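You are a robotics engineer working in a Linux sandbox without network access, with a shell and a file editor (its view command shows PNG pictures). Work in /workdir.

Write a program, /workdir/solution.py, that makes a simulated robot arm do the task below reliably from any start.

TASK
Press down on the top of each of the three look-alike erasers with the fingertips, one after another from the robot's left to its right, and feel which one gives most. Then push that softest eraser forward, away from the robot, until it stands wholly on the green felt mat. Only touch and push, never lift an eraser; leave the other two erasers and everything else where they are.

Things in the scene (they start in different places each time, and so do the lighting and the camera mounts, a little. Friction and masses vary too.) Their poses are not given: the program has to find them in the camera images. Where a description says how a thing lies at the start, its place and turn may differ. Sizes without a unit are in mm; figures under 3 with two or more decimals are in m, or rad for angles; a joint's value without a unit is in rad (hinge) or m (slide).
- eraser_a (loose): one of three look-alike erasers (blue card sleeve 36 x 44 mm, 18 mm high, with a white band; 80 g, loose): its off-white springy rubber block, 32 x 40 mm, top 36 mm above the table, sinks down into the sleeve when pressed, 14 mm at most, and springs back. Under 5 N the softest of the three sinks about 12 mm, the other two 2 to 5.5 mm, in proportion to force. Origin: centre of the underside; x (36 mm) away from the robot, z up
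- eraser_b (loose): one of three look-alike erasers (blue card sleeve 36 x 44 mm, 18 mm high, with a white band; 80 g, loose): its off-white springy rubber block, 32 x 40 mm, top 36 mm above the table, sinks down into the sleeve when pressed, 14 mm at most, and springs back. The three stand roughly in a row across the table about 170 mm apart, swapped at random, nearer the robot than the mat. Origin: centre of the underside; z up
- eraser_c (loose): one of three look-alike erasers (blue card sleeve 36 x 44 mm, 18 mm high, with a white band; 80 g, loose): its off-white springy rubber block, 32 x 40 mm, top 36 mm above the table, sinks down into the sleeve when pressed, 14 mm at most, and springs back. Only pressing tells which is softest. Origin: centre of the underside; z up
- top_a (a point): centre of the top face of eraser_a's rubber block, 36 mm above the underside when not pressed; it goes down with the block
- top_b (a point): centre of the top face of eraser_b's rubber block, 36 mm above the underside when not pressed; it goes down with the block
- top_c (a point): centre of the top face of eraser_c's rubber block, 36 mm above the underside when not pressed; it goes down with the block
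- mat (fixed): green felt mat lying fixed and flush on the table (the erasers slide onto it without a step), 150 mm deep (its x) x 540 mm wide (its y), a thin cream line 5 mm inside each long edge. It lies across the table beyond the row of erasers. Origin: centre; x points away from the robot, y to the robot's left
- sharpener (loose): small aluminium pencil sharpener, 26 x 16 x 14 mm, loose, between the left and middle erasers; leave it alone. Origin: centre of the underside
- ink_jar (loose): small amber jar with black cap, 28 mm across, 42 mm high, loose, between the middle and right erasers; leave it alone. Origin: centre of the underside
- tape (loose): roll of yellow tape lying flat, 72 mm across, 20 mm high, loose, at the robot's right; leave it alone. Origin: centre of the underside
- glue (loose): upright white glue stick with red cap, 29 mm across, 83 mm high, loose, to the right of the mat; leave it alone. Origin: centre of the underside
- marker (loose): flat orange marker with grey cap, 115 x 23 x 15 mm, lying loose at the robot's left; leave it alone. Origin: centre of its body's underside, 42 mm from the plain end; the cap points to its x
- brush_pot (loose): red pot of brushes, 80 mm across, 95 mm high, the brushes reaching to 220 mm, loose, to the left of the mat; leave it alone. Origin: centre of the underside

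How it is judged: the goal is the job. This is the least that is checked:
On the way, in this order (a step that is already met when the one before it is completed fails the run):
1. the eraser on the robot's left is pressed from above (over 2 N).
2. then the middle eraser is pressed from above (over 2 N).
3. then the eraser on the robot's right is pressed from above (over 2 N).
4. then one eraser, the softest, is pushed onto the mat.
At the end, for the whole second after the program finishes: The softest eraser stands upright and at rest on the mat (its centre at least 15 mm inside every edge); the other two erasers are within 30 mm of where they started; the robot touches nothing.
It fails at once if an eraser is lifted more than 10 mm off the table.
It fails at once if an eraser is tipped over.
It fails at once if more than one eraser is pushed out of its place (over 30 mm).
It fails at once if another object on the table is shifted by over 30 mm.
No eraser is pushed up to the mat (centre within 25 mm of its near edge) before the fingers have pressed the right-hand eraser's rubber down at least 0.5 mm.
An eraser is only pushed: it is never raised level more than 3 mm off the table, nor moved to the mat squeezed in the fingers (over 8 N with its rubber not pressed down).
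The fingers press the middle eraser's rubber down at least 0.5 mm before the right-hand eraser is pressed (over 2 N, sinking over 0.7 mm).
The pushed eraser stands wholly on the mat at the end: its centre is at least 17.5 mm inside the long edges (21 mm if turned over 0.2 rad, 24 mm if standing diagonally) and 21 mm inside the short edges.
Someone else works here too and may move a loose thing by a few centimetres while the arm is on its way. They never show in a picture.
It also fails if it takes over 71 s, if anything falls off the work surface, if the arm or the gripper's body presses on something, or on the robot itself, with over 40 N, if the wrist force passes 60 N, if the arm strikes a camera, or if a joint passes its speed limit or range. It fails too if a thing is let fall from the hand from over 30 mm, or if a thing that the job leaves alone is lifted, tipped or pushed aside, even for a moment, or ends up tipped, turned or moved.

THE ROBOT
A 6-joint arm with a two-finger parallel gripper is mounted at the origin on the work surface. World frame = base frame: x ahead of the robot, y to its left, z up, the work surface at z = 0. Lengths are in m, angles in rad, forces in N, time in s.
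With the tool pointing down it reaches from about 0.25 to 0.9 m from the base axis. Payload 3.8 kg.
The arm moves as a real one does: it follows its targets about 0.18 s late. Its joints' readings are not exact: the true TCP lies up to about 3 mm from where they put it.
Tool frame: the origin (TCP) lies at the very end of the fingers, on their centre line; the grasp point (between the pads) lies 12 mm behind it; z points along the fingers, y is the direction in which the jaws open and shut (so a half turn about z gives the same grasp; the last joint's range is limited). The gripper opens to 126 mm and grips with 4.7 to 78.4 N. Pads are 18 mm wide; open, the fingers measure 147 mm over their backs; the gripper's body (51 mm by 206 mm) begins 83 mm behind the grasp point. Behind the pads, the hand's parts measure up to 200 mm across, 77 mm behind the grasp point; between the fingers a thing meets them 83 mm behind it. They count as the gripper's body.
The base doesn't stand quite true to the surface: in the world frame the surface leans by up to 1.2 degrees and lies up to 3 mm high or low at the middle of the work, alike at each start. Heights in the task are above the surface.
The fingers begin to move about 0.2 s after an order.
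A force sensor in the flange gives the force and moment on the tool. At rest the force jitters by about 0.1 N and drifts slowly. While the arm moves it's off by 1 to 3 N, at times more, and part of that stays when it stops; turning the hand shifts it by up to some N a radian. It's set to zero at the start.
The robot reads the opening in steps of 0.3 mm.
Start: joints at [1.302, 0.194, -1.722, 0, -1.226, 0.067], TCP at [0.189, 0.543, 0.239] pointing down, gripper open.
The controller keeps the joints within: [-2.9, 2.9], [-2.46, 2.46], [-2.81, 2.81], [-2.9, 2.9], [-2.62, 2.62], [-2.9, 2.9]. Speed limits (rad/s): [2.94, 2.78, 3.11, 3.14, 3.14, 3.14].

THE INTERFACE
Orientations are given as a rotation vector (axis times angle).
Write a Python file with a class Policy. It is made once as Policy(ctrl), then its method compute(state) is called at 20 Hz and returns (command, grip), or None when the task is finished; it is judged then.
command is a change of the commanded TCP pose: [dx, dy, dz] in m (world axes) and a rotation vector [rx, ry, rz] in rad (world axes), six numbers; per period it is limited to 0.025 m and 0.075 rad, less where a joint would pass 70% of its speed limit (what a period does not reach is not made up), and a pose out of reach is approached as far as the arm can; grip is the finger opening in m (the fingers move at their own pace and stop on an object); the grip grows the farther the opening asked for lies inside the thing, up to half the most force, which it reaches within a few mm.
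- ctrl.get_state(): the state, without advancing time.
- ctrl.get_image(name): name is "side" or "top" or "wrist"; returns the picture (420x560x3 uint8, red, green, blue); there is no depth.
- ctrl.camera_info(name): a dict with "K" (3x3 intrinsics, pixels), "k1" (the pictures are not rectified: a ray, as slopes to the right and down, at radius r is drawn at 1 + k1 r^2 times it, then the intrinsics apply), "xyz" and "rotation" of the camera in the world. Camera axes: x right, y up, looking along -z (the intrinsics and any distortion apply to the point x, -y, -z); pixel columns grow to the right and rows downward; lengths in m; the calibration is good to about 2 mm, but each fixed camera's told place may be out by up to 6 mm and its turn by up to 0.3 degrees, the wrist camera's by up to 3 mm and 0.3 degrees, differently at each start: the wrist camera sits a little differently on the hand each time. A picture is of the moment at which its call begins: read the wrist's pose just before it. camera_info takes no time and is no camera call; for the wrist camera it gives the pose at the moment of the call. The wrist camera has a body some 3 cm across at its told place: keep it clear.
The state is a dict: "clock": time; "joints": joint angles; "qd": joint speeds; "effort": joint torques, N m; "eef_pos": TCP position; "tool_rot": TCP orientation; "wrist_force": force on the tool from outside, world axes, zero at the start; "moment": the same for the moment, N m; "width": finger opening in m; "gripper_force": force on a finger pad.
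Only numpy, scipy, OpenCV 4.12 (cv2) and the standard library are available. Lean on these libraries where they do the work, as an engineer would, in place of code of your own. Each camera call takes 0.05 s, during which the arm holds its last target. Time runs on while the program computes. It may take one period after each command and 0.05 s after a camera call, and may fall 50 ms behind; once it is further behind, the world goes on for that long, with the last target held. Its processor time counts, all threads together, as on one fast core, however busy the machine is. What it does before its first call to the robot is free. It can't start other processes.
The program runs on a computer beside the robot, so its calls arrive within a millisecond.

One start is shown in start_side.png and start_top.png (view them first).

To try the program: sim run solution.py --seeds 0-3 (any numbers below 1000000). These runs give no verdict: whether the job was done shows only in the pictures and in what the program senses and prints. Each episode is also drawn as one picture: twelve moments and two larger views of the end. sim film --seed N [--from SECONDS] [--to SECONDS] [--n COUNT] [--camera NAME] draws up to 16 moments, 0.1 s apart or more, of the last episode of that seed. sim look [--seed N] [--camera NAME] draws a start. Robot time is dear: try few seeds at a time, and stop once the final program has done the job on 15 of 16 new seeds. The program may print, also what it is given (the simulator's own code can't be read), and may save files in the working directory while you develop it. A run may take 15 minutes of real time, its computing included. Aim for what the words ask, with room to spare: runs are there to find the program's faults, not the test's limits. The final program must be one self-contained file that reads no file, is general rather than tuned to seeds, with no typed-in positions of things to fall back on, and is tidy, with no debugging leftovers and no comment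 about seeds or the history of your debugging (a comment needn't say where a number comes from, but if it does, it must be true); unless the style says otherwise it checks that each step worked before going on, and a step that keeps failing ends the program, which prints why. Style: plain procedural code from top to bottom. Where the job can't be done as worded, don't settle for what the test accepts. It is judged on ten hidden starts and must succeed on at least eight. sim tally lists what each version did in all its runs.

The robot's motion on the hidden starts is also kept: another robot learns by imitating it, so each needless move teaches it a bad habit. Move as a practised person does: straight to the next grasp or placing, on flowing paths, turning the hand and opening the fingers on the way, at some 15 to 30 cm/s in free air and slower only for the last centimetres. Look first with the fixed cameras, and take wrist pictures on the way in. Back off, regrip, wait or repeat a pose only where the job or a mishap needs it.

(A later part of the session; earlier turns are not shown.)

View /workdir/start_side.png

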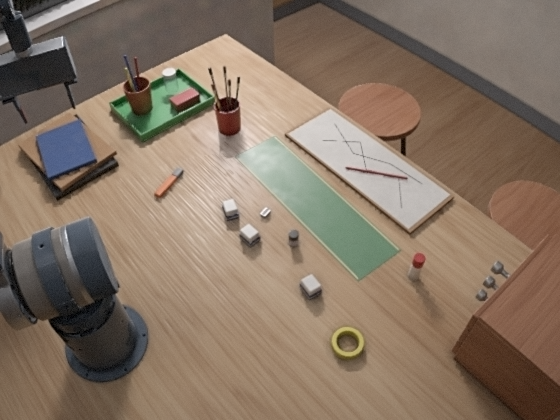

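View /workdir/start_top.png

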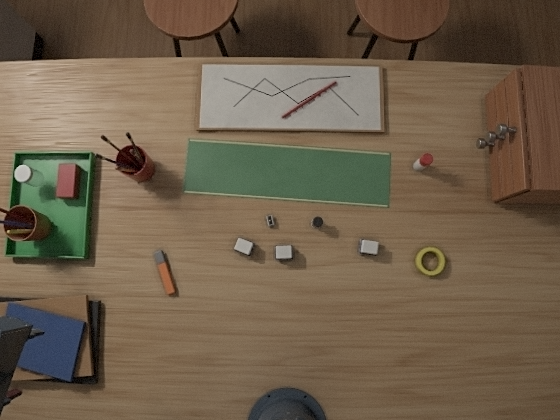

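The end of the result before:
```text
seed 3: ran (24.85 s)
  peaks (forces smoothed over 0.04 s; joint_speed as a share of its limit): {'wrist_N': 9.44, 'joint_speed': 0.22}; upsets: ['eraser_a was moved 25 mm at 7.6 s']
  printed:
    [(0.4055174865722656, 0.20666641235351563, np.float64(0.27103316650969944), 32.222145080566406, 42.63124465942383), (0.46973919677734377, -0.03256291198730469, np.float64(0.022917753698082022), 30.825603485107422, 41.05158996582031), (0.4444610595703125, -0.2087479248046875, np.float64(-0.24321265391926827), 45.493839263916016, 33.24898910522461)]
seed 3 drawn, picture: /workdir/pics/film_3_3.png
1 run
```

View /workdir/pics/film_3_3.png

```bash
cd /workdir; python3 -c "import matplotlib; print(matplotlib.__version__)"; cat > t2.py <<'E'
import cv2,numpy as np,pickle
log,pics=pickle.load(open('d/p1.pkl','rb'))
w=[p for p in pics if p[0]=='wrist']
print(len(w))
c=[]
for p in w:
    im=cv2.resize(p[4][:330,:,::-1],None,fx=.5,fy=.5,interpolation=cv2.INTER_AREA).copy()
    cv2.putText(im,f"{len(c)} {p[1]} {p[2]['clock']:.2f} z{p[2]['eef_pos'][2]*1000:.0f}",(2,12),0,.45,(0,255,255)); c.append(im)
while len(c)%7: c.append(c[0]*0)
cv2.imwrite('m.png',np.vstack([np.hstack(c[k:k+7]) for k in range(0,len(c),7)]))
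np.set_printoptions(precision=2,suppress=True,linewidth=150)
for t,s,p in log: print(t,f"{s['clock']:.2f}",p*1000,s['eef_pos']*1000,s['wrist_force'],round(s['width']*1000,1))
E
python3 t2.py > log.txt; sed -n 45,330p log.txt
```

View /workdir/m.png

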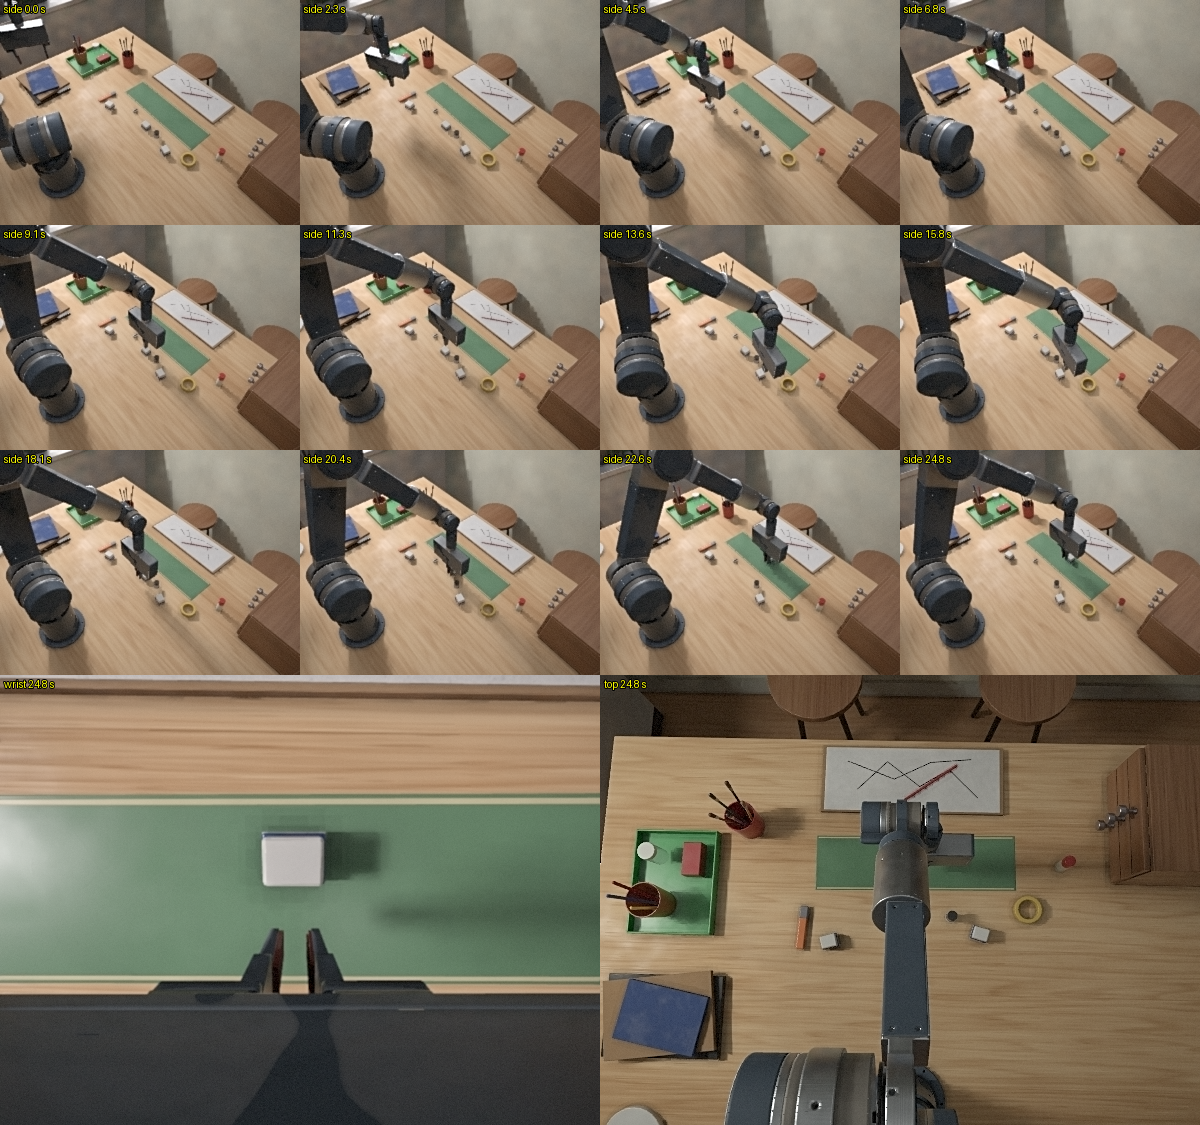

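```text
go0 2.60 [393.99 224.55 126.26] [385.2  241.19 136.79] [ 0.74 -1.4  -1.12] 0.5
go0 2.65 [396.92 220.   124.67] [388.03 236.7  134.72] [ 0.57 -1.32 -1.49] 0.5
go0 2.70 [399.46 216.06 123.29] [390.86 232.32 132.52] [ 0.51 -1.29 -1.65] 0.5
go0 2.75 [401.59 212.76 122.13] [393.64 227.84 130.26] [ 0.79 -1.48 -0.6 ] 0.5
go0 2.80 [403.28 210.14 121.22] [396.25 223.41 128.07] [ 0.43 -2.46 -0.74] 0.5
go0 2.90 [404.51 208.23 120.55] [400.56 215.75 124.48] [ 0.56 -2.12 -1.23] 0.5
go0 2.95 [405.26 207.06 120.14] [401.98 213.16 123.32] [ 0.18 -1.72 -1.38] 0.5
go0 3.00 [405.52 206.67 120.  ] [403.15 211.3  122.54] [ 0.19 -1.95 -1.03] 0.5
down0 3.05 [405.52 206.67 119.01] [404.11 209.9  122.01] [ 0.42 -1.8  -0.56] 0.5
down0 3.10 [405.52 206.67 116.23] [404.85 208.95 121.62] [ 0.   -2.14 -0.64] 0.5
down0 3.20 [405.52 206.67 111.97] [405.89 208.32 120.17] [ 0.76 -1.71 -0.33] 0.5
down0 3.25 [405.52 206.67 106.52] [405.89 208.16 118.79] [ 0.39 -2.29 -0.42] 0.5
down0 3.30 [405.52 206.67 100.17] [406.06 208.24 116.69] [ 0.42 -2.06 -0.02] 0.5
down0 3.40 [405.52 206.67  93.24] [406.08 208.24 109.14] [ 0.03 -2.21 -0.61] 0.5
down0 3.45 [405.52 206.67  86.  ] [405.5  207.88 104.78] [-0.12 -1.81 -0.34] 0.5
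down0 3.50 [405.52 206.67  78.76] [405.48 207.87 100.2 ] [ 0.35 -2.38 -0.12] 0.5
down0 3.60 [405.52 206.67  71.83] [405.56 207.92  89.13] [ 0.27 -1.44 -0.68] 0.5
down0 3.65 [405.52 206.67  65.48] [405.   207.57  83.84] [ 0.18 -2.44 -0.07] 0.5
down0 3.70 [405.52 206.67  60.03] [405.04 207.59  78.88] [ 0.26 -1.75 -0.57] 0.5
down0 3.80 [405.52 206.67  55.77] [405.29 207.7   68.74] [ 0.75 -0.9  -1.05] 0.5
down0 3.85 [405.52 206.67  52.99] [404.99 207.28  64.45] [-0.42 -1.85 -0.93] 0.5
down0 3.90 [405.52 206.67  52.  ] [405.06 207.12  60.9 ] [ 0.55 -1.78 -0.51] 0.5
press0 3.95 [405.52 206.67  51.25] [405.21 207.11  57.92] [ 0.73 -1.19 -0.73] 0.5
press0 4.00 [405.52 206.67  50.5 ] [405.26 207.1   55.61] [ 0.92 -1.8  -0.51] 0.5
press0 4.05 [405.52 206.67  49.75] [405.33 207.14  53.97] [-0.04 -1.86 -0.53] 0.5
press0 4.10 [405.52 206.67  49.  ] [405.49 207.24  52.88] [-0.14 -1.76  0.04] 0.5
press0 4.15 [405.52 206.67  48.25] [405.71 207.37  52.1 ] [ 0.33 -1.99 -0.54] 0.5
press0 4.20 [405.52 206.67  47.5 ] [405.89 207.49  51.43] [ 0.71 -1.65 -0.12] 0.5
press0 4.25 [405.52 206.67  46.75] [406.14 207.39  50.8 ] [ 0.45 -1.73 -0.23] 0.5
press0 4.30 [405.52 206.67  46.  ] [406.29 207.31  50.1 ] [ 0.38 -1.59 -0.1 ] 0.5
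press0 4.35 [405.52 206.67  45.25] [406.27 207.3   49.31] [-0.3  -2.03 -0.52] 0.5
press0 4.40 [405.52 206.67  44.5 ] [406.21 207.26  48.49] [-0.11 -2.03  0.03] 0.5
press0 4.45 [405.52 206.67  43.75] [406.14 207.22  47.65] [-0.28 -1.85  0.23] 0.5
press0 4.50 [405.52 206.67  43.  ] [406.09 207.19  46.83] [-0.24 -1.86  0.07] 0.5
press0 4.55 [405.52 206.67  42.25] [406.05 207.17  46.02] [ 0.08 -1.76 -0.06] 0.5
press0 4.60 [405.52 206.67  41.5 ] [406.03 207.15  45.23] [ 0.31 -1.94  0.13] 0.5
press0 4.65 [405.52 206.67  40.75] [406.01 207.14  44.45] [ 0.09 -1.17 -0.21] 0.5
press0 4.70 [405.52 206.67  40.  ] [405.99 207.14  43.68] [ 0.07 -1.34  0.08] 0.5
press0 4.75 [405.52 206.67  39.25] [405.99 207.13  42.92] [ 0.32 -1.52 -0.41] 0.5
press0 4.80 [405.52 206.67  38.5 ] [405.98 207.13  42.16] [ 0.07 -1.29 -0.61] 0.5
press0 4.85 [405.52 206.67  37.75] [405.98 207.13  41.41] [-0.   -0.96 -0.41] 0.5
press0 4.90 [405.52 206.67  37.  ] [405.97 207.13  40.65] [-0.21 -1.26 -0.39] 0.5
press0 4.95 [405.52 206.67  36.25] [405.97 207.12  39.9 ] [-0.37 -1.55 -0.47] 0.5
press0 5.00 [405.52 206.67  35.5 ] [405.97 207.12  39.15] [-0.12 -1.67 -1.06] 0.5
press0 5.05 [405.52 206.67  34.75] [405.96 207.12  38.39] [ 0.62 -1.78 -0.83] 0.5
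press0 5.10 [405.52 206.67  34.  ] [405.96 207.12  37.64] [ 0.8  -2.01 -0.43] 0.5
press0 5.15 [405.52 206.67  33.25] [405.96 207.12  36.89] [ 0.68 -1.73 -0.65] 0.5
press0 5.20 [405.52 206.67  32.5 ] [405.97 207.12  36.15] [ 0.46 -1.73 -0.09] 0.5
press0 5.25 [405.52 206.67  31.75] [405.98 207.13  35.43] [ 0.42 -1.89  0.72] 0.5
press0 5.30 [405.52 206.67  31.  ] [405.99 207.13  34.72] [ 0.4  -2.12  1.35] 0.5
press0 5.35 [405.52 206.67  30.25] [406.01 207.15  34.  ] [ 0.53 -2.25  2.2 ] 0.5
press0 5.40 [405.52 206.67  29.5 ] [406.03 207.15  33.28] [ 0.19 -2.65  3.26] 0.5
press0 5.45 [405.52 206.67  28.75] [406.04 207.16  32.55] [ 0.51 -2.91  4.11] 0.5
hold0 5.50 [405.52 206.67  28.75] [406.05 207.16  31.81] [ 0.08 -3.19  4.34] 0.5
hold0 5.55 [405.52 206.67  28.75] [406.05 207.17  31.12] [ 0.69 -3.2   4.92] 0.5
hold0 5.60 [405.52 206.67  28.75] [406.05 207.16  30.58] [ 0.75 -3.19  5.59] 0.5
hold0 5.65 [405.52 206.67  28.75] [406.06 207.17  30.27] [ 0.96 -3.2   5.89] 0.5
hold0 5.70 [405.52 206.67  28.75] [406.06 207.17  30.13] [ 0.6  -3.3   6.11] 0.5
hold0 5.75 [405.52 206.67  28.75] [406.07 207.17  30.07] [ 0.74 -3.44  6.29] 0.5
hold0 5.80 [405.52 206.67  28.75] [406.07 207.17  30.06] [ 0.72 -3.58  6.2 ] 0.5
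hold0 5.85 [405.52 206.67  28.75] [406.07 207.17  30.05] [ 0.71 -3.45  6.11] 0.5
hold0 5.90 [405.52 206.67  28.75] [406.07 207.17  30.04] [ 0.49 -3.5   6.32] 0.5
hold0 5.95 [405.52 206.67  28.75] [406.07 207.18  30.04] [ 0.7  -3.31  6.29] 0.5
up0 6.05 [405.52 206.67  29.64] [406.08 207.18  30.04] [ 0.47 -3.27  6.37] 0.5
up0 6.10 [405.52 206.67  32.14] [406.08 207.18  30.04] [ 0.44 -3.3   6.27] 0.5
up0 6.15 [405.52 206.67  35.98] [406.09 207.19  30.04] [ 0.45 -3.09  6.18] 0.5
up0 6.20 [405.52 206.67  40.89] [406.08 207.18  30.04] [ 0.54 -3.23  6.43] 0.5
up0 6.25 [405.52 206.67  46.61] [406.03 207.15  30.34] [ 2.13 -1.87  5.3 ] 0.5
up0 6.30 [405.52 206.67  52.86] [405.13 206.6   31.89] [ 1.9  -1.07  3.57] 0.5
up0 6.35 [405.52 206.67  59.37] [403.39 205.51  34.9 ] [ 0.87 -0.27 -0.49] 0.5
up0 6.40 [405.52 206.67  65.89] [401.42 204.29  39.38] [ 0.09 -1.42 -2.29] 0.5
up0 6.45 [405.52 206.67  72.14] [400.79 203.88  45.5 ] [-0.04 -2.29 -1.46] 0.5
up0 6.50 [405.52 206.67  77.86] [401.6  204.38  52.91] [-0.15 -1.69 -0.84] 0.5
up0 6.55 [405.52 206.67  82.77] [403.13 205.33  60.89] [-0.18 -1.5  -1.09] 0.5
up0 6.60 [405.52 206.67  86.61] [404.7  206.31  68.64] [ 0.91 -1.52  0.68] 0.5
up0 6.65 [405.52 206.67  89.11] [405.89 207.04  75.57] [ 0.63 -0.88 -0.26] 0.5
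up0 6.70 [405.52 206.67  90.  ] [406.59 207.48  81.3 ] [ 0.47 -1.08 -0.36] 0.5
go1 6.75 [405.84 205.46  90.15] [406.91 207.67  85.63] [ 1.   -1.21  0.16] 0.5
go1 6.80 [406.78 201.96  90.59] [406.94 207.69  88.5 ] [ 0.24 -1.81 -0.67] 0.5
go1 6.85 [408.28 196.39  91.29] [406.67 207.49  90.07] [-0.38 -1.15 -0.88] 0.5
go1 6.90 [410.27 188.95  92.22] [406.52 206.37  90.84] [-0.25 -0.85 -1.32] 0.5
go1 6.95 [412.72 179.84  93.36] [407.35 203.8   91.62] [-0.45 -0.64 -1.38] 0.5
go1 7.05 [415.55 169.29  94.69] [412.03 193.92  94.21] [ 0.99 -1.73 -0.64] 0.5
go1 7.10 [418.72 157.48  96.17] [414.61 188.25  95.59] [ 0.99 -1.05 -0.82] 0.5
go1 7.15 [422.17 144.64  97.78] [416.57 181.34  96.54] [ 1.35 -0.31 -1.66] 0.5
go1 7.20 [425.84 130.97  99.49] [418.5  172.64  97.39] [ 0.45 -0.98 -0.7 ] 0.5
go1 7.25 [429.67 116.68 101.28] [420.94 162.26  98.46] [ 0.05 -0.91 -0.53] 0.5
go1 7.30 [433.62 101.97 103.13] [423.98 150.5   99.84] [-0.  -1.  -1.6] 0.5
go1 7.40 [437.63  87.05 105.  ] [431.   124.79 103.11] [ 0.74 -2.52 -0.92] 0.5
go1 7.45 [441.63  72.13 106.87] [433.61 113.66 104.3 ] [ 0.24 -1.31 -0.13] 0.5
go1 7.50 [445.58  57.42 108.72] [435.6  102.73 105.12] [ 1.72 -1.04 -0.3 ] 0.5
go1 7.55 [449.42  43.13 110.51] [437.23  90.6  105.64] [ 0.78 -1.65 -1.59] 0.5
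go1 7.60 [453.09  29.46 112.22] [438.97  77.29 106.19] [-0.41 -1.64 -0.61] 0.5
go1 7.65 [456.54  16.62 113.83] [441.79  63.52 107.49] [-0.1  -2.08 -0.66] 0.5
go1 7.75 [459.7    4.82 115.31] [449.76  37.03 112.31] [ 0.26 -2.81 -0.76] 0.5
go1 7.80 [462.54  -5.74 116.64] [453.25  26.67 114.71] [ 0.29 -4.06 -0.23] 0.5
go1 7.85 [464.98 -14.84 117.78] [456.06  17.4  116.84] [-0.11 -3.03  0.19] 0.5
go1 7.90 [466.98 -22.28 118.71] [458.58   8.14 118.54] [-0.48 -2.45  0.71] 0.5
go1 7.95 [468.48 -27.86 119.41] [461.03  -1.1  119.9 ] [ 0.07 -1.76  0.04] 0.5
go1 8.00 [469.41 -31.35 119.85] [463.38  -9.85 121.04] [-0.24 -2.52 -0.62] 0.5
go1 8.10 [469.74 -32.56 120.  ] [467.13 -23.66 122.61] [ 0.58 -3.05 -0.56] 0.5
down1 8.15 [469.74 -32.56 119.01] [468.34 -27.74 122.82] [ 0.61 -2.68 -0.8 ] 0.5
down1 8.20 [469.74 -32.56 116.23] [469.09 -30.14 122.62] [ 0.05 -3.01 -0.78] 0.5
down1 8.30 [469.74 -32.56 111.97] [468.89 -31.75 120.68] [-0.03 -2.13 -0.08] 0.5
down1 8.35 [469.74 -32.56 106.52] [468.36 -31.8  119.31] [ 0.74 -2.15 -0.06] 0.5
down1 8.40 [469.74 -32.56 100.17] [468.61 -31.8  117.56] [-0.62 -3.16 -0.04] 0.5
down1 8.50 [469.74 -32.56  93.24] [472.82 -31.73 111.75] [ 0.79 -2.1  -0.4 ] 0.5
down1 8.55 [469.74 -32.56  86.  ] [473.1  -31.73 107.69] [ 0.76 -2.22 -0.31] 0.5
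down1 8.60 [469.74 -32.56  78.76] [472.87 -31.72 102.78] [ 0.75 -1.78  0.2 ] 0.5
down1 8.70 [469.74 -32.56  71.83] [471.26 -31.74  90.37] [ 0.49 -1.84 -0.76] 0.5
down1 8.75 [469.74 -32.56  65.48] [470.   -31.76  84.59] [-0.38 -1.68 -1.07] 0.5
down1 8.80 [469.74 -32.56  60.03] [469.73 -31.75  79.35] [-0.29 -1.98 -0.3 ] 0.5
down1 8.90 [469.74 -32.56  55.77] [469.94 -31.75  69.05] [ 0.41 -2.33 -1.27] 0.5
down1 8.95 [469.74 -32.56  52.99] [469.49 -31.49  64.69] [ 0.66 -1.82 -0.8 ] 0.5
down1 9.00 [469.74 -32.56  52.  ] [469.45 -31.62  61.11] [ 0.94 -2.53 -0.86] 0.5
press1 9.05 [469.74 -32.56  50.75] [469.55 -31.78  58.1 ] [ 0.16 -1.54 -1.48] 0.5
press1 9.10 [469.74 -32.56  49.5 ] [469.57 -31.87  55.73] [ 0.64 -1.91 -0.72] 0.5
press1 9.15 [469.74 -32.56  48.25] [469.66 -31.92  53.94] [ 0.14 -2.52 -0.52] 0.5
press1 9.20 [469.74 -32.56  47.  ] [469.86 -31.92  52.54] [-0.11 -2.19 -0.61] 0.5
press1 9.25 [469.74 -32.56  45.75] [470.08 -31.91  51.34] [-0.15 -2.18 -0.02] 0.5
press1 9.30 [469.74 -32.56  44.5 ] [470.24 -31.91  50.18] [-0.18 -1.97  0.01] 0.5
press1 9.35 [469.74 -32.56  43.25] [470.32 -31.91  48.97] [-0.4  -1.94 -0.53] 0.5
press1 9.40 [469.74 -32.56  42.  ] [470.32 -31.91  47.71] [ 0.01 -2.32 -0.53] 0.5
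press1 9.45 [469.74 -32.56  40.75] [470.27 -31.91  46.41] [-0.2  -2.42 -0.19] 0.5
press1 9.50 [469.74 -32.56  39.5 ] [470.2  -31.91  45.08] [ 0.57 -2.61  0.28] 0.5
press1 9.55 [469.74 -32.56  38.25] [470.13 -31.91  43.74] [ 0.32 -2.29  0.09] 0.5
press1 9.60 [469.74 -32.56  37.  ] [470.08 -31.91  42.43] [ 0.06 -2.15 -0.12] 0.5
press1 9.65 [469.74 -32.56  35.75] [470.05 -31.91  41.13] [ 0.24 -2.21 -0.69] 0.5
press1 9.70 [469.74 -32.56  34.5 ] [470.03 -31.92  39.85] [-0.05 -2.29 -0.13] 0.5
press1 9.75 [469.74 -32.56  33.25] [470.03 -31.92  38.59] [ 0.69 -2.34  0.33] 0.5
press1 9.80 [469.74 -32.56  32.  ] [470.04 -31.92  37.35] [ 0.19 -2.26  0.62] 0.5
press1 9.85 [469.74 -32.56  30.75] [470.07 -31.92  36.12] [ 0.12 -2.59  0.86] 0.5
press1 9.90 [469.74 -32.56  29.5 ] [470.08 -31.92  34.89] [-0.   -3.    1.78] 0.5
press1 9.95 [469.74 -32.56  28.25] [470.1  -31.93  33.66] [ 0.17 -2.82  2.57] 0.5
press1 10.00 [469.74 -32.56  27.  ] [470.12 -31.93  32.43] [ 0.03 -2.8   2.43] 0.5
press1 10.05 [469.74 -32.56  25.75] [470.14 -31.92  31.19] [-0.11 -2.49  2.64] 0.5
press1 10.10 [469.74 -32.56  24.5 ] [470.16 -31.93  29.95] [ 0.32 -2.63  3.12] 0.5
hold1 10.15 [469.74 -32.56  24.5 ] [470.18 -31.93  28.72] [-0.13 -3.36  3.91] 0.5
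hold1 10.20 [469.74 -32.56  24.5 ] [470.18 -31.93  27.54] [ 0.1  -3.59  4.29] 0.5
hold1 10.25 [469.74 -32.56  24.5 ] [470.18 -31.93  26.63] [ 0.55 -4.    4.07] 0.5
hold1 10.30 [469.74 -32.56  24.5 ] [470.17 -31.93  26.1 ] [ 0.56 -4.01  4.66] 0.5
hold1 10.35 [469.74 -32.56  24.5 ] [470.19 -31.94  25.87] [ 0.31 -3.88  4.53] 0.5
hold1 10.40 [469.74 -32.56  24.5 ] [470.19 -31.93  25.79] [ 0.08 -3.77  4.47] 0.5
hold1 10.45 [469.74 -32.56  24.5 ] [470.2  -31.94  25.77] [-0.05 -3.77  4.6 ] 0.5
hold1 10.50 [469.74 -32.56  24.5 ] [470.2  -31.93  25.76] [-0.16 -3.72  4.87] 0.5
hold1 10.55 [469.74 -32.56  24.5 ] [470.2  -31.93  25.75] [-0.21 -3.72  4.6 ] 0.5
hold1 10.60 [469.74 -32.56  24.5 ] [470.21 -31.93  25.75] [-0.16 -3.58  4.64] 0.5
up1 10.70 [469.74 -32.56  25.45] [470.2  -31.93  25.74] [-0.14 -3.74  4.75] 0.5
up1 10.75 [469.74 -32.56  28.13] [470.21 -31.93  25.74] [-0.18 -3.77  4.52] 0.5
up1 10.80 [469.74 -32.56  32.23] [470.2  -31.93  25.74] [-0.21 -3.61  4.66] 0.5
up1 10.85 [469.74 -32.56  37.49] [470.2  -31.93  25.74] [-0.05 -3.78  4.51] 0.5
up1 10.90 [469.74 -32.56  43.6 ] [470.06 -31.93  26.13] [ 1.82 -2.71  3.4 ] 0.5
up1 10.95 [469.74 -32.56  50.28] [468.21 -31.95  27.99] [ 1.27 -1.72  1.49] 0.5
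up1 11.00 [469.74 -32.56  57.25] [466.   -31.98  31.75] [ 1.6  -2.53  0.75] 0.5
up1 11.05 [469.74 -32.56  64.22] [464.4  -32.    37.09] [-0.48 -1.99 -1.07] 0.5
up1 11.10 [469.74 -32.56  70.9 ] [464.09 -32.    43.92] [ 0.   -2.01 -1.59] 0.5
up1 11.15 [469.74 -32.56  77.01] [465.19 -31.98  51.79] [ 0.2  -2.83 -1.59] 0.5
up1 11.20 [469.74 -32.56  82.27] [466.95 -31.96  60.04] [ 0.68 -1.42 -0.69] 0.5
up1 11.25 [469.74 -32.56  86.37] [468.66 -31.93  67.96] [-0.08 -1.26 -0.89] 0.5
up1 11.30 [469.74 -32.56  89.05] [469.92 -31.91  75.04] [ 0.39 -2.65 -1.24] 0.5
up1 11.35 [469.74 -32.56  90.  ] [470.66 -31.9   80.92] [ 0.12 -1.51 -0.14] 0.5
go2 11.40 [469.61 -33.46  90.15] [471.   -31.89  85.41] [ 0.19 -1.98 -0.83] 0.5
go2 11.45 [469.24 -36.03  90.59] [471.06 -31.89  88.4 ] [-0.17 -1.55 -0.45] 0.5
go2 11.50 [468.65 -40.13  91.29] [470.81 -31.95  90.04] [ 0.02 -1.44 -0.98] 0.5
go2 11.55 [467.87 -45.61  92.22] [470.2  -32.74  90.76] [ 0.34 -1.55 -0.61] 0.5
go2 11.60 [466.9  -52.32  93.36] [469.39 -34.79  91.12] [ 0.18 -1.27 -0.85] 0.5
go2 11.70 [465.79 -60.09  94.69] [467.78 -42.81  92.22] [-0.18 -2.21 -0.82] 0.5
go2 11.75 [464.54 -68.78  96.17] [467.1  -47.3   92.93] [ 0.9  -1.67 -1.36] 0.5
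go2 11.80 [463.19 -78.24  97.78] [466.26 -52.32  93.75] [ 0.03 -1.1  -1.44] 0.5
go2 11.85 [461.74 -88.31  99.49] [465.33 -58.54  94.88] [ 0.84 -0.89 -1.57] 0.5
go2 11.90 [460.23 -98.84 101.28] [464.47 -66.1   96.35] [ 1.09 -1.13 -0.54] 0.5
go2 11.95 [ 458.68 -109.67  103.13] [463.46 -74.76  98.  ] [ 1.47 -0.91 -1.21] 0.5
go2 12.05 [ 457.1  -120.66  105.  ] [461.04 -93.71 101.4 ] [ 0.11 -3.53 -0.89] 0.5
go2 12.10 [ 455.52 -131.64  106.87] [ 459.97 -101.8   102.81] [ 0.07 -2.3  -0.35] 0.5
go2 12.15 [ 453.97 -142.47  108.72] [ 458.72 -109.59  104.11] [ 0.23 -1.98 -0.58] 0.5
go2 12.20 [ 452.46 -153.    110.51] [ 457.33 -118.13  105.51] [-0.37 -1.57 -0.68] 0.5
go2 12.25 [ 451.01 -163.07  112.22] [ 455.9  -127.57  107.1 ] [ 0.19 -1.76  0.24] 0.5
go2 12.30 [ 449.66 -172.53  113.83] [ 454.56 -137.62  108.96] [-0.94 -1.95 -0.31] 0.5
go2 12.40 [ 448.41 -181.22  115.31] [ 452.28 -157.51  113.25] [ 0.08 -3.21  0.14] 0.5
go2 12.45 [ 447.3  -188.99  116.64] [ 451.48 -165.34  115.12] [ 0.72 -2.56 -1.09] 0.5
go2 12.50 [ 446.33 -195.7   117.78] [ 450.55 -172.2   116.81] [ 0.62 -2.36 -0.66] 0.5
go2 12.55 [ 445.55 -201.18  118.71] [ 449.65 -178.94  118.58] [-0.14 -2.2  -0.65] 0.5
go2 12.60 [ 444.96 -205.28  119.41] [ 448.9  -185.7   120.26] [-0.07 -2.61 -0.25] 0.5
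go2 12.65 [ 444.59 -207.86  119.85] [ 448.16 -192.11  121.43] [ 0.01 -3.18 -0.22] 0.5
go2 12.75 [ 444.46 -208.75  120.  ] [ 446.63 -202.11  122.2 ] [ 0.25 -3.31 -0.71] 0.5
down2 12.80 [ 444.46 -208.75  119.01] [ 445.95 -204.98  122.03] [-0.3  -2.83 -0.08] 0.5
down2 12.85 [ 444.46 -208.75  116.23] [ 445.4  -206.62  121.67] [-0.09 -2.59 -0.67] 0.5
down2 12.95 [ 444.46 -208.75  111.97] [ 444.48 -207.52  120.16] [ 0.8  -2.3  -0.99] 0.5
down2 13.00 [ 444.46 -208.75  106.52] [ 444.1  -207.42  119.17] [ 0.06 -2.24 -0.82] 0.5
down2 13.05 [ 444.46 -208.75  100.17] [ 444.38 -207.52  117.69] [-0.77 -1.77 -0.57] 0.5
down2 13.15 [ 444.46 -208.75   93.24] [ 447.87 -208.83  111.82] [ 1.14 -2.83 -0.67] 0.5
down2 13.20 [ 444.46 -208.75   86.  ] [ 447.59 -208.73  107.46] [ 0.15 -2.32 -0.09] 0.5
down2 13.25 [ 444.46 -208.75   78.76] [ 447.07 -208.53  102.39] [-0.51 -2.89 -0.31] 0.5
down2 13.35 [ 444.46 -208.75   71.83] [ 445.64 -208.     90.06] [ 0.21 -3.06 -0.5 ] 0.5
down2 13.40 [ 444.46 -208.75   65.48] [ 444.62 -207.62   84.38] [-0.86 -2.64 -0.14] 0.5
down2 13.45 [ 444.46 -208.75   60.03] [ 444.48 -207.56   79.22] [-0.28 -2.52 -0.26] 0.5
down2 13.55 [ 444.46 -208.75   55.77] [ 444.74 -207.66   68.99] [-0.19 -2.59 -1.6 ] 0.5
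down2 13.60 [ 444.46 -208.75   52.99] [ 444.37 -207.53   64.68] [ 0.05 -2.92 -2.11] 0.5
down2 13.65 [ 444.46 -208.75   52.  ] [ 444.3  -207.61   61.1 ] [ 0.73 -2.13 -0.72] 0.5
press2 13.70 [ 444.46 -208.75   51.  ] [ 444.3  -207.84   58.1 ] [ 0.04 -2.55 -0.6 ] 0.5
press2 13.75 [ 444.46 -208.75   50.  ] [ 444.24 -208.     55.73] [-1.04 -3.1  -0.05] 0.5
press2 13.80 [ 444.46 -208.75   49.  ] [ 444.28 -208.1    54.01] [-0.63 -2.54  0.07] 0.5
press2 13.85 [ 444.46 -208.75   48.  ] [ 444.43 -208.18   52.75] [ 0.02 -2.98 -0.61] 0.5
press2 13.90 [ 444.46 -208.75   47.  ] [ 444.64 -208.26   51.76] [-0.27 -2.37 -0.69] 0.5
press2 13.95 [ 444.46 -208.75   46.  ] [ 444.81 -208.32   50.85] [-0.05 -2.07 -0.26] 0.5
press2 14.00 [ 444.46 -208.75   45.  ] [ 444.91 -208.36   49.92] [-0.11 -2.1  -0.14] 0.5
press2 14.05 [ 444.46 -208.75   44.  ] [ 444.93 -208.37   48.92] [-0.54 -1.99 -0.12] 0.5
press2 14.10 [ 444.46 -208.75   43.  ] [ 444.9  -208.36   47.88] [-0.36 -1.95 -0.39] 0.5
press2 14.15 [ 444.46 -208.75   42.  ] [ 444.83 -208.34   46.79] [-0.53 -2.16 -0.35] 0.5
press2 14.20 [ 444.46 -208.75   41.  ] [ 444.77 -208.31   45.71] [ 0.14 -2.09 -0.68] 0.5
press2 14.25 [ 444.46 -208.75   40.  ] [ 444.71 -208.29   44.63] [-0.06 -2.22 -0.66] 0.5
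press2 14.30 [ 444.46 -208.75   39.  ] [ 444.68 -208.28   43.58] [ 0.23 -2.33 -0.68] 0.5
press2 14.35 [ 444.46 -208.75   38.  ] [ 444.65 -208.27   42.54] [ 0.45 -2.59 -0.73] 0.5
press2 14.40 [ 444.46 -208.75   37.  ] [ 444.63 -208.26   41.51] [ 0.2  -2.96 -0.59] 0.5
press2 14.45 [ 444.46 -208.75   36.  ] [ 444.64 -208.26   40.5 ] [-0.07 -2.58 -0.18] 0.5
press2 14.50 [ 444.46 -208.75   35.  ] [ 444.67 -208.28   39.54] [-0.46 -2.27  1.61] 0.5
press2 14.55 [ 444.46 -208.75   34.  ] [ 444.73 -208.3    38.63] [-1.15 -2.48  3.31] 0.5
hold2 14.60 [ 444.46 -208.75   34.  ] [ 444.79 -208.33   37.73] [-1.64 -2.66  5.02] 0.5
hold2 14.65 [ 444.46 -208.75   34.  ] [ 444.83 -208.34   36.87] [-1.75 -3.04  6.2 ] 0.5
hold2 14.70 [ 444.46 -208.75   34.  ] [ 444.83 -208.35   36.21] [-1.78 -2.37  7.46] 0.5
hold2 14.75 [ 444.46 -208.75   34.  ] [ 444.86 -208.36   35.84] [-1.89 -2.39  8.02] 0.5
hold2 14.80 [ 444.46 -208.75   34.  ] [ 444.9  -208.38   35.67] [-1.96 -2.83  8.41] 0.5
hold2 14.85 [ 444.46 -208.75   34.  ] [ 444.93 -208.39   35.61] [-2.22 -2.79  8.6 ] 0.5
hold2 14.90 [ 444.46 -208.75   34.  ] [ 444.96 -208.4    35.61] [-2.35 -2.85  8.46] 0.5
hold2 14.95 [ 444.46 -208.75   34.  ] [ 444.97 -208.41   35.6 ] [-2.16 -2.62  8.58] 0.5
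hold2 15.00 [ 444.46 -208.75   34.  ] [ 444.99 -208.41   35.61] [-2.34 -2.63  8.53] 0.5
hold2 15.05 [ 444.46 -208.75   34.  ] [ 444.99 -208.41   35.6 ] [-2.37 -2.97  8.51] 0.5
up2 15.15 [ 444.46 -208.75   34.82] [ 445.   -208.42   35.61] [-2.23 -2.65  8.6 ] 0.5
up2 15.20 [ 444.46 -208.75   37.1 ] [ 445.   -208.42   35.6 ] [-2.2  -2.87  8.47] 0.5
up2 15.25 [ 444.46 -208.75   40.61] [ 445.   -208.42   35.6 ] [-2.31 -2.57  8.64] 0.5
up2 15.30 [ 444.46 -208.75   45.1 ] [ 445.01 -208.42   35.61] [-2.29 -2.75  8.62] 0.5
up2 15.35 [ 444.46 -208.75   50.33] [ 444.96 -208.4    35.69] [-1.63 -2.94  7.47] 0.5
up2 15.40 [ 444.46 -208.75   56.04] [ 444.36 -208.17   36.89] [ 2.17 -3.57  5.47] 0.5
up2 15.45 [ 444.46 -208.75   62.  ] [ 442.83 -207.58   39.28] [ 0.67 -3.08  1.39] 0.5
up2 15.50 [ 444.46 -208.75   67.96] [ 440.85 -206.59   42.85] [ 0.65 -1.78 -1.61] 0.5
up2 15.55 [ 444.46 -208.75   73.67] [ 439.31 -205.86   47.82] [-0.14 -2.31 -2.26] 0.5
up2 15.60 [ 444.46 -208.75   78.9 ] [ 439.42 -205.9    54.28] [-0.55 -1.63 -1.81] 0.5
up2 15.65 [ 444.46 -208.75   83.39] [ 440.74 -206.39   61.63] [ 0.96 -1.92 -0.2 ] 0.5
up2 15.70 [ 444.46 -208.75   86.9 ] [ 442.48 -207.04   69.06] [ 1.56 -3.14 -1.01] 0.5
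up2 15.75 [ 444.46 -208.75   89.18] [ 443.99 -207.6    75.82] [ 0.64 -2.48 -0.37] 0.5
up2 15.80 [ 444.46 -208.75   90.  ] [ 444.99 -207.97   81.45] [ 0.53 -2.86  0.07] 0.5
behind 15.95 [ 444.36 -207.86   89.95] [ 445.48 -208.14   89.94] [ 0.35 -2.6   0.11] 0.5
behind 16.00 [ 444.07 -205.3    89.8 ] [ 445.08 -208.     90.43] [ 0.54 -2.83 -0.47] 0.5
behind 16.05 [ 443.61 -201.22   89.57] [ 444.74 -207.87   90.54] [ 0.04 -2.79 -1.23] 0.5
behind 16.15 [ 443.   -195.77   89.26] [ 445.49 -206.98   91.5 ] [-0.34 -2.96 -0.93] 5.3
behind 16.20 [ 442.25 -189.11   88.88] [ 446.36 -205.45   92.3 ] [ 0.54 -3.2  -0.24] 10.9
behind 16.25 [ 441.38 -181.38   88.44] [ 446.31 -202.42   92.51] [ 0.53 -3.53  0.6 ] 12.9
behind 16.30 [ 440.41 -172.74   87.94] [ 445.15 -197.5    92.08] [ 0.52 -3.77  0.35] 13.7
behind 16.40 [ 439.35 -163.34   87.41] [ 440.91 -183.38   90.3 ] [-0.8  -2.6  -0.44] 13.9
behind 16.45 [ 438.22 -153.33   86.84] [ 439.52 -176.79   89.6 ] [-0.67 -2.32 -0.6 ] 13.9
behind 16.50 [ 437.05 -142.86   86.24] [ 439.22 -170.38   89.13] [-0.37 -2.97 -0.52] 13.9
behind 16.55 [ 435.84 -132.09   85.62] [ 438.92 -162.98   88.75] [ 0.6  -3.5  -1.09] 13.9
behind 16.65 [ 434.61 -121.17   85.  ] [ 437.06 -145.35   87.83] [-0.38 -2.23 -0.49] 13.9
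behind 16.70 [ 433.38 -110.25   84.38] [ 436.05 -137.53   87.4 ] [ 0.25 -3.5   0.09] 13.9
behind 16.75 [432.17 -99.48  83.76] [ 435.33 -129.91   87.  ] [ 0.22 -3.58 -0.96] 13.9
behind 16.80 [430.99 -89.01  83.16] [ 434.56 -121.47   86.55] [ 0.81 -2.76 -1.62] 13.9
behind 16.90 [429.86 -79.    82.59] [ 432.32 -102.68   85.44] [-0.06 -0.44 -0.73] 13.9
behind 16.95 [428.8  -69.6   82.06] [431.17 -94.73  84.98] [-0.2  -1.5  -0.31] 13.9
behind 17.00 [427.83 -60.96  81.56] [430.37 -87.31  84.6 ] [ 0.5  -2.76 -0.51] 13.9
behind 17.05 [426.96 -53.23  81.12] [429.65 -79.55  84.2 ] [ 0.4  -1.98 -0.16] 13.9
behind 17.15 [426.21 -46.57  80.74] [427.78 -63.65  83.28] [ 0.42 -0.94 -1.16] 13.9
behind 17.20 [425.6  -41.12  80.43] [427.04 -57.39  82.89] [ 0.65 -1.29 -0.69] 13.9
behind 17.25 [425.14 -37.04  80.2 ] [426.65 -52.01  82.57] [ 0.49 -2.72 -1.44] 13.9
behind 17.30 [424.85 -34.48  80.05] [426.32 -46.96  82.25] [ 0.35 -2.38 -0.99] 13.9
behind 17.40 [424.75 -33.59  80.  ] [425.5  -38.42  81.61] [-0.13 -1.71 -1.04] 13.9
behind 17.45 [424.75 -33.59  79.51] [425.17 -35.72  81.38] [ 0.67 -2.   -1.28] 13.9
behind 17.50 [424.75 -33.59  78.1 ] [425.02 -34.05  81.21] [ 0.33 -2.12 -1.09] 13.9
behind 17.55 [424.75 -33.59  75.87] [425.1  -33.18  81.01] [ 0.23 -2.13 -1.12] 13.9
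behind 17.65 [424.75 -33.59  72.93] [425.98 -32.73  80.55] [ 0.76 -2.4  -0.73] 13.9
behind 17.70 [424.75 -33.59  69.38] [426.38 -32.73  80.24] [ 0.65 -1.91 -0.25] 13.9
behind 17.75 [424.75 -33.59  65.31] [426.92 -32.72  79.35] [ 0.69 -2.18  0.28] 13.9
behind 17.80 [424.75 -33.59  60.84] [427.25 -32.72  77.26] [ 0.6  -1.94  0.73] 13.9
behind 17.90 [424.75 -33.59  56.06] [426.49 -32.74  69.8 ] [-0.06 -2.6  -0.73] 13.9
behind 17.95 [424.75 -33.59  51.08] [425.53 -32.75  65.84] [-0.16 -2.05 -0.76] 13.9
behind 18.00 [424.75 -33.59  46.  ] [425.2  -32.76  62.03] [ 0.54 -2.13 -0.27] 13.9
behind 18.05 [424.75 -33.59  40.92] [425.29 -32.76  58.03] [-0.05 -2.79 -0.56] 13.9
behind 18.15 [424.75 -33.59  35.94] [425.05 -32.78  49.03] [ 1.21 -2.64 -0.66] 13.9
behind 18.20 [424.75 -33.59  31.16] [424.53 -33.13  45.08] [ 0.72 -3.   -0.53] 13.9
behind 18.25 [424.75 -33.59  26.69] [424.58 -33.18  41.44] [ 0.67 -2.05 -0.43] 13.9
behind 18.30 [424.75 -33.59  22.62] [424.94 -33.1   37.71] [ 1.15 -1.17 -0.19] 13.9
behind 18.40 [424.75 -33.59  19.07] [424.98 -32.77  29.73] [ 0.16 -2.45 -1.21] 13.9
behind 18.45 [424.75 -33.59  16.13] [424.54 -32.7   26.36] [ 0.25 -1.98 -0.81] 13.9
behind 18.50 [424.75 -33.59  13.9 ] [424.54 -32.68  23.5 ] [ 0.91 -2.45 -0.43] 13.9
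behind 18.55 [424.75 -33.59  12.49] [424.76 -32.67  20.89] [ 0.97 -1.62 -0.69] 13.9
behind 18.65 [424.75 -33.59  12.  ] [424.79 -32.67  16.36] [ 0.48 -1.63 -0.94] 13.9
push 18.80 [424.92 -33.59  12.  ] [424.71 -32.67  13.48] [ 0.32 -1.7  -0.68] 13.9
Traceback (most recent call last):
  File "<string>", line 1, in <module>
    import matplotlib; print(matplotlib.__version__)
    ^^^^^^^^^^^^^^^^^
ModuleNotFoundError: No module named 'matplotlib'
```

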